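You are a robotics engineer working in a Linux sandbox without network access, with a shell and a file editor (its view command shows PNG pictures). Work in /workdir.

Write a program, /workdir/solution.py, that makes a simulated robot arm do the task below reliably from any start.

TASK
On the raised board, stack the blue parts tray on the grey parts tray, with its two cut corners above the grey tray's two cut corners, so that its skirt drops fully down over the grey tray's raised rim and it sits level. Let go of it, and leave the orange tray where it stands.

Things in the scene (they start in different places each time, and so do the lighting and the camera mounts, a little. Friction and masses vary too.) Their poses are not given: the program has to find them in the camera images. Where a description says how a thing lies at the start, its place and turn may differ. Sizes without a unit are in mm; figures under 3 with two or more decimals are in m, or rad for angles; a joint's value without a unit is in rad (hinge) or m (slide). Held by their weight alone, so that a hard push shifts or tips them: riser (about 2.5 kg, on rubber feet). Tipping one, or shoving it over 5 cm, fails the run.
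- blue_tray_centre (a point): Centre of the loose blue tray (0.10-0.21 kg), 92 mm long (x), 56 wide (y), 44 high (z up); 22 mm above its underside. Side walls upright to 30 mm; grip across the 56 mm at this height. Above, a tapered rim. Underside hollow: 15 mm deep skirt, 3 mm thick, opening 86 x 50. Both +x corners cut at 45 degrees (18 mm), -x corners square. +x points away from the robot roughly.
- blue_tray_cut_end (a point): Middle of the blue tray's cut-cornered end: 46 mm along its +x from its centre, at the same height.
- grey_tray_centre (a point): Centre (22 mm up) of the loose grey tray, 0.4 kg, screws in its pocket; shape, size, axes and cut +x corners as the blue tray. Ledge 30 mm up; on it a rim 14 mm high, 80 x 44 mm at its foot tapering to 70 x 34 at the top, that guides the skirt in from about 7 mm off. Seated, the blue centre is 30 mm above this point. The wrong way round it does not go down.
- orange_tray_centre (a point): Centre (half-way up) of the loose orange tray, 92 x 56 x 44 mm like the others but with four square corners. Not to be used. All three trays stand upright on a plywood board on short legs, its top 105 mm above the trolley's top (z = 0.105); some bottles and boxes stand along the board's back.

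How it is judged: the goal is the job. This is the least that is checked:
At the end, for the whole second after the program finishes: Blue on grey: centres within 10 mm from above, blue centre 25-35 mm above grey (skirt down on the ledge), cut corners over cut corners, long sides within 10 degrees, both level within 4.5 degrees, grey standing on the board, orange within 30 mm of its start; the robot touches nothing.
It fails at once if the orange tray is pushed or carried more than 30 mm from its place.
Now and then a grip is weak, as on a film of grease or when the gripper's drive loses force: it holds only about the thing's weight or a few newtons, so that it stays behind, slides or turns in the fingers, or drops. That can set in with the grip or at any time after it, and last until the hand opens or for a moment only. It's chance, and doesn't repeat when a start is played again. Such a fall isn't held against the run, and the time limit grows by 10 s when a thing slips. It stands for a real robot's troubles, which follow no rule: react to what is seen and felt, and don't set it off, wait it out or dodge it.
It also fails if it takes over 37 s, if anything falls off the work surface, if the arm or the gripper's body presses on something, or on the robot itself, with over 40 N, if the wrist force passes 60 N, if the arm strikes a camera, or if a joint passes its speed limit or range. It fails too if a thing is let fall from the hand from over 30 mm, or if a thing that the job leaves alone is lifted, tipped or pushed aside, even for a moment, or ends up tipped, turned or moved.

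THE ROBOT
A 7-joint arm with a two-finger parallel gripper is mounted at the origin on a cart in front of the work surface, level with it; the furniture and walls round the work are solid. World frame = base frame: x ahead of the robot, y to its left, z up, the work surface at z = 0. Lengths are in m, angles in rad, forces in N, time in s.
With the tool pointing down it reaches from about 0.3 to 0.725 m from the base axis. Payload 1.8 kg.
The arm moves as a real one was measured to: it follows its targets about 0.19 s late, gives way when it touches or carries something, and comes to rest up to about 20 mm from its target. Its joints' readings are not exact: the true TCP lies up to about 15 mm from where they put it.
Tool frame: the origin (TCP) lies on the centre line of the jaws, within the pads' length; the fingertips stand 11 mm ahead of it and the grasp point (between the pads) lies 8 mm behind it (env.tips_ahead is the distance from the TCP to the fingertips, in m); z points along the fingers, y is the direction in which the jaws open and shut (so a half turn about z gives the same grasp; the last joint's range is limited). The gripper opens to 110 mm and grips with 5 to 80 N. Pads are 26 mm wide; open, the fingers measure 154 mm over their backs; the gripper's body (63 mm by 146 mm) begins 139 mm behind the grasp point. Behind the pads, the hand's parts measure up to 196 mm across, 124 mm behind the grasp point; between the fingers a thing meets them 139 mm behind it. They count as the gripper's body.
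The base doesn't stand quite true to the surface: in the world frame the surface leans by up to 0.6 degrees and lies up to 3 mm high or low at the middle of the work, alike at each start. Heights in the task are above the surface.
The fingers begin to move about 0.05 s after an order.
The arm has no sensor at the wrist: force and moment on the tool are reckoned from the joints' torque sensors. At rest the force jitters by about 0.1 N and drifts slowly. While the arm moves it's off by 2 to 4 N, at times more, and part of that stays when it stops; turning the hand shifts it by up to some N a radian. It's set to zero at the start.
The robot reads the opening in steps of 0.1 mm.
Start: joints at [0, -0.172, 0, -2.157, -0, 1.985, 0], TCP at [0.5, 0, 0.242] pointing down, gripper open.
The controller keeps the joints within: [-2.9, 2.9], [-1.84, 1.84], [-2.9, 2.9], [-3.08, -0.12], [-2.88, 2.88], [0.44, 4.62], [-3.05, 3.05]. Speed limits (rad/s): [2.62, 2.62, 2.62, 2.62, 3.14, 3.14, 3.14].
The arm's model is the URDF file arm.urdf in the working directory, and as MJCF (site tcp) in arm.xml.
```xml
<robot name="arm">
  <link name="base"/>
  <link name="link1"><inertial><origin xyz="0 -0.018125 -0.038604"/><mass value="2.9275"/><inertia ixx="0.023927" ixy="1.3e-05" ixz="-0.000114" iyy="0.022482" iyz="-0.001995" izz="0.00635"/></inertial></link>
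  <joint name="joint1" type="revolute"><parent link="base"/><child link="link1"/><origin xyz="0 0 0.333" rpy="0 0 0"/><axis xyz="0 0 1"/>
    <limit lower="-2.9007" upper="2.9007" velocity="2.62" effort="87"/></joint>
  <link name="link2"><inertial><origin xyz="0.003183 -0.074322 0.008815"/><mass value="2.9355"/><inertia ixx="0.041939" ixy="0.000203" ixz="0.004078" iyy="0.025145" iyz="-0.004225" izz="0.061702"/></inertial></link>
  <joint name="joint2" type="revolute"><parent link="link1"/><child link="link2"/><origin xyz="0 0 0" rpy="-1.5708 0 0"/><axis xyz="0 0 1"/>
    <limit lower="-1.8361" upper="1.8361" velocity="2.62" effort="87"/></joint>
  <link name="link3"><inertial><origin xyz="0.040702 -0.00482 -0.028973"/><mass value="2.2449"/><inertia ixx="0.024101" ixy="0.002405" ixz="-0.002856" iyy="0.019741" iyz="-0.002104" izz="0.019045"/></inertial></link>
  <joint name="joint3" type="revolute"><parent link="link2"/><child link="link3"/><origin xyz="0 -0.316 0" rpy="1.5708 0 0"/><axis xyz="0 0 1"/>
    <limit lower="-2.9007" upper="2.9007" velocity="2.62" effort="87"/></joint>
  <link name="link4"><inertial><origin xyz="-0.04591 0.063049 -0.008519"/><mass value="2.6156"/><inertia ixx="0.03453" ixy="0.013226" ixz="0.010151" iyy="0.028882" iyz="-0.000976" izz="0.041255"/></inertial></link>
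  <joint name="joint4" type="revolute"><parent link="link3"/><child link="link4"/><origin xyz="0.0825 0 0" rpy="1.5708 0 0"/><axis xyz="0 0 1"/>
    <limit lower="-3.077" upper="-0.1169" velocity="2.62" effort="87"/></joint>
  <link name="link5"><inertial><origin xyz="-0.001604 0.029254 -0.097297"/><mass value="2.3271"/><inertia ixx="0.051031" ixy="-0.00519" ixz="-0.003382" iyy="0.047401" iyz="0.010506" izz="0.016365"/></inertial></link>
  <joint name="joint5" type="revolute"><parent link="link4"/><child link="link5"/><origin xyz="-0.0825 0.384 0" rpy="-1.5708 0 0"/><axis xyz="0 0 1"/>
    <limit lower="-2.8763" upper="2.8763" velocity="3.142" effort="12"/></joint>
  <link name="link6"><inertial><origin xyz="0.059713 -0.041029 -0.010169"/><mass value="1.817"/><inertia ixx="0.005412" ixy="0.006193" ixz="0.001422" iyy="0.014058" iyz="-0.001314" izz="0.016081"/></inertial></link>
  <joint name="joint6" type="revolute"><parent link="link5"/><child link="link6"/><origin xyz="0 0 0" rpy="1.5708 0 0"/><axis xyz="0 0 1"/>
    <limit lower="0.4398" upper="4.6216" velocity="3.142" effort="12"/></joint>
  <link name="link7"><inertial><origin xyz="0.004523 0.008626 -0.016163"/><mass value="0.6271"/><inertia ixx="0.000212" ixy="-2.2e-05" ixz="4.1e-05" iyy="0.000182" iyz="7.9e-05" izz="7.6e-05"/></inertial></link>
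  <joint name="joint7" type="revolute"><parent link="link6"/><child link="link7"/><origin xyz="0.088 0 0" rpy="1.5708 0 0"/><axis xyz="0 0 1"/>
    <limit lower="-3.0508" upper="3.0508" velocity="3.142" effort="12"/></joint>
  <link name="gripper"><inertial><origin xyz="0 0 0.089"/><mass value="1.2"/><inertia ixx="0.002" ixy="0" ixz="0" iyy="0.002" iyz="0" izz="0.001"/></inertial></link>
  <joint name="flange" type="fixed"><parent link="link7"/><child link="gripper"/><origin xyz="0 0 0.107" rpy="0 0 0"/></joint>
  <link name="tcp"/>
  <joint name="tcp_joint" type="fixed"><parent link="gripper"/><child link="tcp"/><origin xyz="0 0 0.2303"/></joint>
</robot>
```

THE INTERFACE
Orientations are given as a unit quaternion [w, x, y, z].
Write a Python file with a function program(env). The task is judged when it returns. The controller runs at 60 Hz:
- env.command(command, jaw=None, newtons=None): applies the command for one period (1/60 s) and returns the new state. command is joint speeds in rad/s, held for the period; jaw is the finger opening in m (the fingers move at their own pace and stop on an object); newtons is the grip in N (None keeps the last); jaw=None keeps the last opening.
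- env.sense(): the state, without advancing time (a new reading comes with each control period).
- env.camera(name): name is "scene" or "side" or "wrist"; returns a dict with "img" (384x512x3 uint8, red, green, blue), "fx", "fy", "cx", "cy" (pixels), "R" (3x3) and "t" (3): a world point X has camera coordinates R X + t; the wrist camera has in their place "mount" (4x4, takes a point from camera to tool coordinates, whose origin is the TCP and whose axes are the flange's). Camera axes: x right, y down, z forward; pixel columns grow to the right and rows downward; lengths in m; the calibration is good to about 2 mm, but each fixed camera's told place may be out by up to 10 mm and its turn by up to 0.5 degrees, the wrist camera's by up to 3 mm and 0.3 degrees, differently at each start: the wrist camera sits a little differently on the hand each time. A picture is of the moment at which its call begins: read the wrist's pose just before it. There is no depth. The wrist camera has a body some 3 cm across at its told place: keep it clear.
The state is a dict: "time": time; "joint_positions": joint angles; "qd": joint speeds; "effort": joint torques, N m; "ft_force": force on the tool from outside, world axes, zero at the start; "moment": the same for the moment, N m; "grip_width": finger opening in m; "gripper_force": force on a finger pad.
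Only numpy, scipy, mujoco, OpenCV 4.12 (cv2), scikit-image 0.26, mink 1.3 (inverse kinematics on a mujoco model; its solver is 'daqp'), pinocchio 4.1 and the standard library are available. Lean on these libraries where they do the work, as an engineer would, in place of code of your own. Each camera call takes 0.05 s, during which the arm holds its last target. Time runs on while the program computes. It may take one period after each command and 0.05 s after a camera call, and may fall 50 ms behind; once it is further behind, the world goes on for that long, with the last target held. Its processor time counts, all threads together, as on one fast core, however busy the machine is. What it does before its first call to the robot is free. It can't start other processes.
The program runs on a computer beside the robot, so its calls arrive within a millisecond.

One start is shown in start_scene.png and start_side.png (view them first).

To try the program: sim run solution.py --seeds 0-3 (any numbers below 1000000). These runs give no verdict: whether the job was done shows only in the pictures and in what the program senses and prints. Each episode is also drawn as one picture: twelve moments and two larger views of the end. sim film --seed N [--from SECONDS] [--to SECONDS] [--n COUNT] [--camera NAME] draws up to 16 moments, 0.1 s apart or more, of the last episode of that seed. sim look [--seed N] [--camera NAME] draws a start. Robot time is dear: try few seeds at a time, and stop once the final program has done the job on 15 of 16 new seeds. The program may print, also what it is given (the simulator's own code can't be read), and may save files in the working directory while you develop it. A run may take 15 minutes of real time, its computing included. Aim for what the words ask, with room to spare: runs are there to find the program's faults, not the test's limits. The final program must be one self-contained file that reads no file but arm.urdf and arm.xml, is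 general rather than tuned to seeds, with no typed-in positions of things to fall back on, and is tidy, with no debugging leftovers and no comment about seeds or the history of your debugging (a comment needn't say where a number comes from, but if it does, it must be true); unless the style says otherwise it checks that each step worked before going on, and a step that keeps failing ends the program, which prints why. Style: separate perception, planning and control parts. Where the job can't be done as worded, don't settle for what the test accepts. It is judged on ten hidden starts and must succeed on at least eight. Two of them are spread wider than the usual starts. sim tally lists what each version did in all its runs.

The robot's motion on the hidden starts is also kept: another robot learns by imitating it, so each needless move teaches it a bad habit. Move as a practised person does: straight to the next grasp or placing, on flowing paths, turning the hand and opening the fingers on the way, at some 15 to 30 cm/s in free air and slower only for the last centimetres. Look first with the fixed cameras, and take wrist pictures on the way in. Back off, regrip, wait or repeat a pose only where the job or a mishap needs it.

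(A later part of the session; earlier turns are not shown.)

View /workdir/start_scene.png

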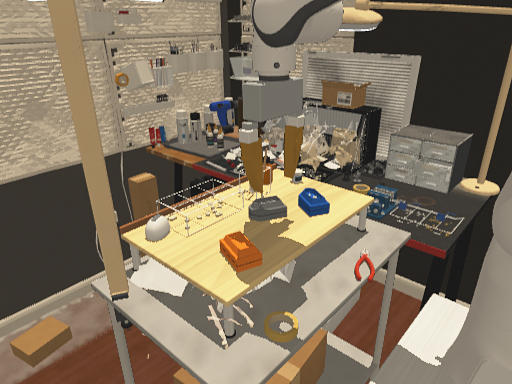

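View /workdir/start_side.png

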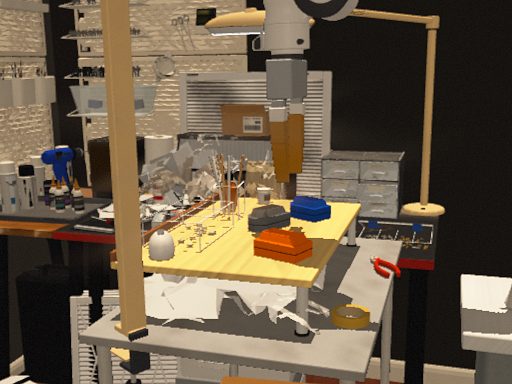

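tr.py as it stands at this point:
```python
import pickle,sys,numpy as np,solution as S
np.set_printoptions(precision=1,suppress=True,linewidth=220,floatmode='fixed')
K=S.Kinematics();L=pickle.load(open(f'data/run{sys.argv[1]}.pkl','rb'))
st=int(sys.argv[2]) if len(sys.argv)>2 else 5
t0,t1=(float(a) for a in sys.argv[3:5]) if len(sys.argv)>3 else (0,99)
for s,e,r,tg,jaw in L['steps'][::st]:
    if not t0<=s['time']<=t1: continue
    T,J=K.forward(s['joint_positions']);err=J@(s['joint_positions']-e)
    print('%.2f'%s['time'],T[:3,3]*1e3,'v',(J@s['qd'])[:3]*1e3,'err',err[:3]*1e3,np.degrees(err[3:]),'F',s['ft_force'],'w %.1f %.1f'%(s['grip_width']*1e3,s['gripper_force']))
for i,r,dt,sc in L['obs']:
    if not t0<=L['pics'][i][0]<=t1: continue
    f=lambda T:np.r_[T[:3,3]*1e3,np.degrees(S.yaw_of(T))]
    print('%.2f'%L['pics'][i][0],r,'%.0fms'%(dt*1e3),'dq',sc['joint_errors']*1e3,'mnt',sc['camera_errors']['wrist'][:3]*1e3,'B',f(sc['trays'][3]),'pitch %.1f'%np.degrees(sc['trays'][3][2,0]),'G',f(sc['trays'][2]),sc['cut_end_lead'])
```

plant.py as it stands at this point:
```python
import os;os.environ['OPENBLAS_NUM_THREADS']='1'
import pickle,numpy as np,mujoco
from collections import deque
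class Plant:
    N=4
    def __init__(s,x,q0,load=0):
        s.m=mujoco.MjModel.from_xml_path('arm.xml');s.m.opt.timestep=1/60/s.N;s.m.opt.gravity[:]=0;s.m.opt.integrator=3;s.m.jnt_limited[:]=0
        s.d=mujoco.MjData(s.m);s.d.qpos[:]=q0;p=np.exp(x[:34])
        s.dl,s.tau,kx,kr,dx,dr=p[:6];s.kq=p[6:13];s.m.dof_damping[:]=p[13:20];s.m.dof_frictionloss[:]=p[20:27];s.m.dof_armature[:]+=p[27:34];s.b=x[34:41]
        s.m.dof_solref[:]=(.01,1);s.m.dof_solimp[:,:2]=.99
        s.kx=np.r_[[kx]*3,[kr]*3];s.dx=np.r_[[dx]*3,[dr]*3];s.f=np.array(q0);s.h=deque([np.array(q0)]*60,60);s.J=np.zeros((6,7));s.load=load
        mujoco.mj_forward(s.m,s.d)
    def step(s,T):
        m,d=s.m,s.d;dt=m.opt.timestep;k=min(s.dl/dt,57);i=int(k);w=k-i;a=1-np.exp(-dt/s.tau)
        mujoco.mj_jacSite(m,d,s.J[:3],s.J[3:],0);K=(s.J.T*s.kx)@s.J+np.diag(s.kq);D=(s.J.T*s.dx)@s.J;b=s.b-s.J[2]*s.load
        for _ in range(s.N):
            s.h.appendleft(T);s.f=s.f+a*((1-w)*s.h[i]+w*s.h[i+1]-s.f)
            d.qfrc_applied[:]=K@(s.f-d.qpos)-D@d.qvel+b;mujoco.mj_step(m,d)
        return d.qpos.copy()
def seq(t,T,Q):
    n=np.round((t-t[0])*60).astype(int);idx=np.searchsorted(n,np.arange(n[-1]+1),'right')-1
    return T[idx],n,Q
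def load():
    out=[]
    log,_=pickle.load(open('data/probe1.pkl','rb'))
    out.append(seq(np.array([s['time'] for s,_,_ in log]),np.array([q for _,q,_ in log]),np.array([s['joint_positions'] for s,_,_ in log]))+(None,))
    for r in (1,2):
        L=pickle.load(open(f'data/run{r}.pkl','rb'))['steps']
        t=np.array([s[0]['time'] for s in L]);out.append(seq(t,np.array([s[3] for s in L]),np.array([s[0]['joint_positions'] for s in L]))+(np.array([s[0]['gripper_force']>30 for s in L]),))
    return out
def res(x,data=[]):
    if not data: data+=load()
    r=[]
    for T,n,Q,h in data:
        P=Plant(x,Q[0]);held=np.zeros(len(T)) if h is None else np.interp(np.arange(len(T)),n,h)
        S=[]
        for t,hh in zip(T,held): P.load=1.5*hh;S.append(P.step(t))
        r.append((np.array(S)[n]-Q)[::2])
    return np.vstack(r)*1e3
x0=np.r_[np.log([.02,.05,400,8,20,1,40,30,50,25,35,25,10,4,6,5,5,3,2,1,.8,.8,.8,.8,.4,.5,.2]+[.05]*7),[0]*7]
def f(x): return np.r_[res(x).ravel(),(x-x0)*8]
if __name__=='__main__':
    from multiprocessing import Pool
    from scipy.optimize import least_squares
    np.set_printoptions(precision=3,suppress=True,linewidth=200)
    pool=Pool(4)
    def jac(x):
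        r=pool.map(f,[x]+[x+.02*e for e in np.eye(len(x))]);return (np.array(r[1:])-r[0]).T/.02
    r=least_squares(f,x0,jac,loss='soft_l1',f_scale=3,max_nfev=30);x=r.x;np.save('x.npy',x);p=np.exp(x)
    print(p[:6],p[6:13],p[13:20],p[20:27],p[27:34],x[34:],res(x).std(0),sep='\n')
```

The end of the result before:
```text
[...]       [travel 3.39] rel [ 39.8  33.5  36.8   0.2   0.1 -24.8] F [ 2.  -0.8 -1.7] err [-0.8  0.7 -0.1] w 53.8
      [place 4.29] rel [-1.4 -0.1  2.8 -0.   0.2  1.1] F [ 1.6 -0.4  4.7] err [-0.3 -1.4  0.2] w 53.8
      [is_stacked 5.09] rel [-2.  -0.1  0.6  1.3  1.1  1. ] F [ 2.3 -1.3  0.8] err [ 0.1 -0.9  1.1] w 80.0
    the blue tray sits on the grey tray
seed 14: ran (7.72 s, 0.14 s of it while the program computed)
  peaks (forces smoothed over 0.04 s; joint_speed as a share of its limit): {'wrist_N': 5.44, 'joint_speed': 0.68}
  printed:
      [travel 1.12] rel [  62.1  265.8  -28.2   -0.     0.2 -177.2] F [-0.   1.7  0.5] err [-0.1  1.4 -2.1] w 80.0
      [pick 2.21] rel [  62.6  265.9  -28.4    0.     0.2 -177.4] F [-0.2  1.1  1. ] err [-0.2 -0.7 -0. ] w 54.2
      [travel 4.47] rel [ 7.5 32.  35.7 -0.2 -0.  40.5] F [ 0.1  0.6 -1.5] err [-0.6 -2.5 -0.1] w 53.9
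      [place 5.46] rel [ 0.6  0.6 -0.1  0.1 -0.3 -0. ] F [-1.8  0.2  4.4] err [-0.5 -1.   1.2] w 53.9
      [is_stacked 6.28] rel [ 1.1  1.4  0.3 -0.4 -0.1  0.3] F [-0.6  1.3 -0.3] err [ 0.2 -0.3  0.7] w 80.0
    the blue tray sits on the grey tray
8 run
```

```bash
cd /workdir; cat > audit.py <<'E'
import pickle,sys,numpy as np,cv2,solution as S
np.set_printoptions(precision=1,suppress=True,linewidth=220,floatmode='fixed')
K=S.Kinematics()
def mk(d): sc=S.Scene(K);vars(sc).update(d);sc.kinematics=K;return sc
ims=[]
for r in sys.argv[1:]:
    L=pickle.load(open(f'data/run{r}.pkl','rb'));ev=L['ev'];st=[s[0] for s in L['steps']];out=''
    try:
        ip=[i for i,e in enumerate(ev) if e[0]=='pick'][-1];il=[i for i,e in enumerate(ev) if e[0]=='place'][-1]
        sc=mk(ev[il][3]);scp=mk(ev[ip][3]);tp=ev[ip][1]
        B=scp.tray(3,scp.hand([s for s in st if s['time']<=tp][-1]['joint_positions'])[0])
        rel=[np.linalg.inv(B)@scp.hand(s['joint_positions'])[0] for s in st if s['time']<=tp]
        o=[o for o in rel if o[2,3]>.033][-1];out+=f'pick@rim {o[:2,3]*1e3} {np.degrees(S.wrap(2*S.yaw_of(o))/2):.1f} tips_min {(min(o[2,3] for o in rel[-40:])+.011)*1e3:.1f}'
        rel=[np.linalg.inv(sc.trays[2]@S.SEAT)@sc.tray(3,sc.hand(s['joint_positions'])[0]) for s in st if tp<s['time']<=ev[il][1]]
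        o=[o for o in rel if o[2,3]>.014][-1];out+=f' | place@rim {o[:2,3]*1e3} {np.degrees(S.yaw_of(o)):.1f}'
    except Exception as e: out+=repr(e)
    s0,s1=mk(ev[0][3]),mk(ev[-1][3]);pics=[]
    for t,d in L['pics'][-3:]:
        p=S.Picture.__new__(S.Picture);vars(p).update(d);pics.append(p)
    s2=s1.fork();s2.loosen(0,(.01,.01,0,0,0,.1));s2.update(pics,0)
    f=lambda a,b:np.r_[(a[:2,3]-b[:2,3])*1e3,np.degrees(S.wrap(S.yaw_of(a)-S.yaw_of(b)))]
    print(r,out,'| grey moved',f(s1.trays[2],s0.trays[2]),'orange',f(s2.trays[0],s1.trays[0]),'misses',sum(not o[1] for o in L['obs']))
    row=[]
    for p,h in zip(pics,(35,40,75)):
        c=S.View(p,s1).project(s1.trays[2][:3,3]+[0,0,.015]);row.append(cv2.resize(cv2.getRectSubPix(p.image,(2*h,2*h),tuple(map(float,c)))[...,::-1],(210,210),interpolation=cv2.INTER_CUBIC))
    row=np.hstack(row);cv2.putText(row,r,(3,18),0,.7,(0,255,0),2);ims.append(row)
while len(ims)%3: ims.append(ims[0]*0)
cv2.imwrite('m.png',np.vstack([np.hstack(ims[i:i+3]) for i in range(0,len(ims),3)]))
E
python audit.py $(seq 3 14); python tr.py 9 3 1.5 3.7; sim film --seed 9 --from 1.7 --to 5 --n 12 --camera side
```

View /workdir/m.png

```text
3 pick@rim [0.5 1.8] 0.2 tips_min 8.7 | place@rim [-2.0 -0.2] 0.0 | grey moved [2.1 2.9 0.7] orange [-0.5 -0.3 -0.2] misses 0
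4 pick@rim [ 1.2 -0.9] 0.0 tips_min 9.0 | place@rim [0.6 3.8] 0.3 | grey moved [ 2.7 -0.4 -0.2] orange [-0.2  0.9  0.3] misses 0
5 pick@rim [-0.1  2.7] 0.6 tips_min 8.4 | place@rim [ 0.4 -2.2] -0.6 | grey moved [0.7 8.2 0.5] orange [-0.2  0.1 -0.3] misses 0
6 pick@rim [ 1.9 -3.8] 0.1 tips_min 8.7 | place@rim [-1.0  1.1] 0.4 | grey moved [-0.4  1.4  0.6] orange [-0.4  0.1 -0.5] misses 0
7 pick@rim [ 1.8 -2.8] -0.0 tips_min 8.8 | place@rim [-1.0 -0.6] -0.3 | grey moved [-0.4  2.6  0.7] orange [-0.7  0.7  0.7] misses 0
8 pick@rim [ 0.7 -2.2] -0.4 tips_min 8.6 | place@rim [1.7 1.6] -0.2 | grey moved [-3.6  3.4  0.7] orange [-0.3  0.1 -0.2] misses 0
9 pick@rim [ 0.5 -1.8] -0.1 tips_min 9.2 | place@rim [ 1.3 -0.3] -0.1 | grey moved [ 0.0  2.4 -0.6] orange [-0.6  0.4  0.8] misses 0
10 pick@rim [-2.7  0.2] -0.6 tips_min 8.5 | place@rim [-0.7  1.0] 0.3 | grey moved [ 2.3 -1.2  0.4] orange [-1.0  0.3  0.3] misses 0
11 pick@rim [-2.9 -2.5] 0.3 tips_min 8.8 | place@rim [-0.5  2.0] 0.4 | grey moved [2.4 3.8 0.8] orange [ 0.1 -0.8 -0.2] misses 0
12 pick@rim [ 4.0 -5.9] 0.7 tips_min 8.8 | place@rim [ 2.1 -0.0] -0.3 | grey moved [0.6 5.8 0.1] orange [ 0.1  0.7 -0.1] misses 0
13 pick@rim [ 3.8 -6.0] 1.1 tips_min 8.5 | place@rim [-1.6 -0.6] 1.1 | grey moved [ 0.7  5.2 -0.3] orange [ 0.5 -0.5  0.2] misses 0
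14 pick@rim [ 1.1 -0.2] -0.2 tips_min 9.0 | place@rim [1.5 1.3] 0.4 | grey moved [ 0.7  4.5 -0.1] orange [ 0.4 -0.4 -0.2] misses 0
1.50 [483.7  55.5 125.2] v [  0.5  -1.5 -19.4] err [-0.5  1.1 -1.5] [0.1 0.0 0.1] F [-0.3 -0.6 -0.5] w 80.0 0.0
1.55 [483.8  55.5 124.5] v [  0.2   0.4 -10.5] err [-0.5  1.0 -1.2] [0.1 0.0 0.1] F [ 0.0 -1.5 -0.5] w 70.9 0.0
1.60 [483.7  55.6 124.1] v [  7.3 -31.5  -2.3] err [-0.4  1.1 -1.0] [0.2 0.0 0.1] F [-0.2 -1.5 -0.4] w 54.3 33.7
1.70 [483.8  55.4 124.1] v [-0.3  0.3  0.4] err [-0.3  0.8 -0.2] [ 0.1 -0.0  0.1] F [-0.4 -0.4 -0.7] w 53.9 40.0
1.75 [483.8  55.4 124.1] v [-0.2 -0.9 -0.4] err [-0.3  0.8  0.0] [ 0.1 -0.0  0.1] F [-0.4 -0.4 -1.2] w 53.9 40.0
1.80 [483.8  55.4 124.1] v [-0.4 -1.2 -1.2] err [-0.4  0.8  0.1] [ 0.1 -0.0  0.1] F [-0.3 -0.3 -1.3] w 54.4 22.1
1.85 [484.0  55.4 124.2] v [7.3 0.3 5.6] err [-0.2  0.6 -0.2] [ 0.2 -0.0  0.1] F [-1.3 -0.3 -3.5] w 55.3 9.9
1.90 [484.6  55.5 125.1] v [14.0  2.4 29.9] err [ 0.3  0.4 -0.8] [ 0.2 -0.1  0.1] F [-1.0 -0.2 -3.5] w 55.5 8.9
2.00 [486.2  56.0 132.2] v [ 18.2   9.2 117.3] err [ 1.5  0.1 -1.5] [ 0.1 -0.1 -0.0] F [-0.9 -0.7 -4.6] w 55.2 8.8
2.05 [487.3  56.6 138.7] v [ 24.7  12.1 139.8] err [ 2.3  0.5 -0.2] [ 0.1 -0.2 -0.0] F [-0.3 -1.2 -3.8] w 54.9 8.8
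2.10 [488.0  56.9 146.2] v [  4.6  -0.0 163.5] err [2.9 1.0 0.6] [ 0.1 -0.4 -0.0] F [-0.1 -0.7 -4.4] w 53.8 8.8
2.15 [487.9  56.8 155.4] v [  1.1   6.1 213.4] err [2.6 1.5 0.5] [ 0.2 -0.4 -0.0] F [-1.4  0.1  2.8] w 37.5 15.5
2.20 [488.5  56.5 167.9] v [  7.9 -15.0 274.8] err [2.8 2.7 1.3] [ 0.3 -0.5  0.0] F [ 0.9  0.7 -3.4] w 33.4 0.0
2.25 [488.4  54.6 182.0] v [ -7.6 -61.4 287.5] err [2.5 3.1 1.8] [ 0.3 -0.5  0.1] F [-0.2  2.3 -2.4] w 46.1 0.0
2.30 [487.7  50.7 196.2] v [-18.6 -91.7 282.0] err [1.6 2.2 1.6] [ 0.3 -0.4  0.1] F [-1.7  1.3 -2.1] w 64.1 0.0
2.35 [486.7  45.8 209.9] v [-18.3 -98.9 264.0] err [0.5 0.8 0.8] [ 0.2 -0.3  0.0] F [-2.0  0.1 -2.0] w 74.5 0.0
2.40 [485.9  41.2 222.3] v [-14.5 -86.6 233.3] err [-0.2 -0.4  0.1] [ 0.1 -0.2 -0.0] F [-0.0 -0.3 -0.9] w 78.1 0.0
2.45 [485.2  37.4 233.0] v [-10.6 -63.9 192.3] err [-0.5 -1.3 -0.3] [ 0.1 -0.1 -0.1] F [-0.0  0.7 -0.2] w 79.3 0.0
2.50 [484.7  34.8 241.5] v [-10.0 -42.6 145.0] err [-0.6 -1.5 -0.5] [ 0.0 -0.0 -0.2] F [ 0.8  0.2 -0.5] w 79.8 0.0
2.55 [484.3  33.2 247.7] v [ -8.4 -20.1 104.4] err [-0.7 -1.3 -0.6] [-0.0  0.0 -0.2] F [-0.3 -0.6 -1.9] w 79.9 0.0
2.60 [484.0  32.5 252.1] v [-5.1 -7.4 73.5] err [-0.6 -0.8 -0.6] [-0.0  0.1 -0.2] F [-1.6 -0.9 -1.7] w 80.0 0.0
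2.65 [483.9  32.2 255.2] v [-1.4 -6.6 52.8] err [-0.5 -0.3 -0.5] [ 0.0  0.1 -0.3] F [ 0.1  0.6 -1.4] w 80.0 0.0
2.70 [483.8  31.8 257.6] v [-0.2 -8.9 40.5] err [-0.4 -0.0 -0.3] [ 0.0  0.1 -0.3] F [-0.1  0.5 -0.7] w 80.0 0.0
2.75 [483.9  31.4 259.4] v [ 0.2 -7.9 31.2] err [-0.2 -0.1  0.0] [ 0.1  0.1 -0.2] F [-1.2 -1.0 -1.9] w 80.0 0.0
3.23 [483.8  30.9 262.3] v [ 0.7  1.0 -0.5] err [-0.0  0.3 -0.1] [ 0.1  0.1 -0.0] F [ 0.6  1.4 -2.1] w 80.0 0.0
3.28 [483.8  30.9 262.3] v [-0.1  1.4  0.1] err [ 0.0  0.3 -0.1] [ 0.1  0.1 -0.0] F [ 0.6  1.3 -2.5] w 80.0 0.0
3.33 [483.8  30.9 262.3] v [0.2 0.0 0.6] err [-0.0  0.1  0.1] [ 0.1  0.1 -0.1] F [ 0.6  1.1 -2.4] w 80.0 0.0
3.38 [483.5  30.9 261.9] v [ -7.6   1.1 -16.4] err [-0.4 -0.6  0.7] [ 0.0  0.2 -0.3] F [ 0.4 -0.7 -1.3] w 80.0 0.0
3.43 [483.3  31.3 260.0] v [ -0.3  12.2 -56.5] err [-0.8 -2.0  1.5] [-0.2  0.2 -0.4] F [ 0.1 -1.3  0.0] w 80.0 0.0
3.53 [483.6  34.6 249.4] v [   3.4   62.3 -154.1] err [-1.3 -4.8  1.7] [-0.6  0.2 -0.3] F [ 0.2 -0.6  2.2] w 80.0 0.0
3.58 [483.4  37.6 241.3] v [ -13.1   60.3 -169.0] err [-1.9 -5.0  0.0] [-0.7  0.3 -0.4] F [-0.6 -1.0  0.8] w 80.0 0.0
3.63 [483.3  41.3 232.7] v [   9.3   82.1 -177.0] err [-2.4 -4.5 -1.2] [-0.7  0.5 -0.4] F [ 0.0 -0.4  0.6] w 80.0 0.0
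3.68 [484.1  45.2 223.5] v [  20.4   75.6 -191.2] err [-2.0 -3.5 -1.4] [-0.5  0.4 -0.2] F [-1.3 -0.3 -0.1] w 80.0 0.0
1.65 True 9ms dq [  4.5  -1.5   3.2  -0.4   1.1  -2.0 -11.4] mnt [-0.1 -1.4  0.7] B [-0.2  0.2 -3.2  0.2] pitch 0.6 G [ 468.8 -277.1  127.1 -119.6] 51
1.97 True 11ms dq [  4.4  -1.3   3.1  -0.6   1.0  -2.0 -11.2] mnt [-0.0 -1.5  0.5] B [-0.5  0.2 -3.0  0.3] pitch 1.6 G [ 468.8 -277.1  127.1 -119.6] 51
3.13 True 18ms dq [  4.7  -1.1   3.1  -1.1   0.9  -4.0 -12.0] mnt [ 0.3 -1.5  0.6] B [484.2  60.1 126.1   2.2] pitch 0.0 G [ 468.7 -276.8  127.0 -120.1] 51
3.20 True 15ms dq [  4.7  -1.1   3.2  -1.1   0.8  -4.1 -12.1] mnt [ 0.3 -1.5  0.6] B [484.1  60.1 126.1   2.2] pitch 0.0 G [ 468.7 -276.8  126.9 -120.2] 51
3.50 True 22ms dq [  4.7  -1.2   3.3  -1.0   0.7  -4.2 -12.0] mnt [ 0.2 -1.5  0.5] B [484.0  60.2 126.1   2.2] pitch 0.0 G [ 468.6 -276.8  126.9 -120.2] 51
picture: /workdir/pics/part_0_9.png
```

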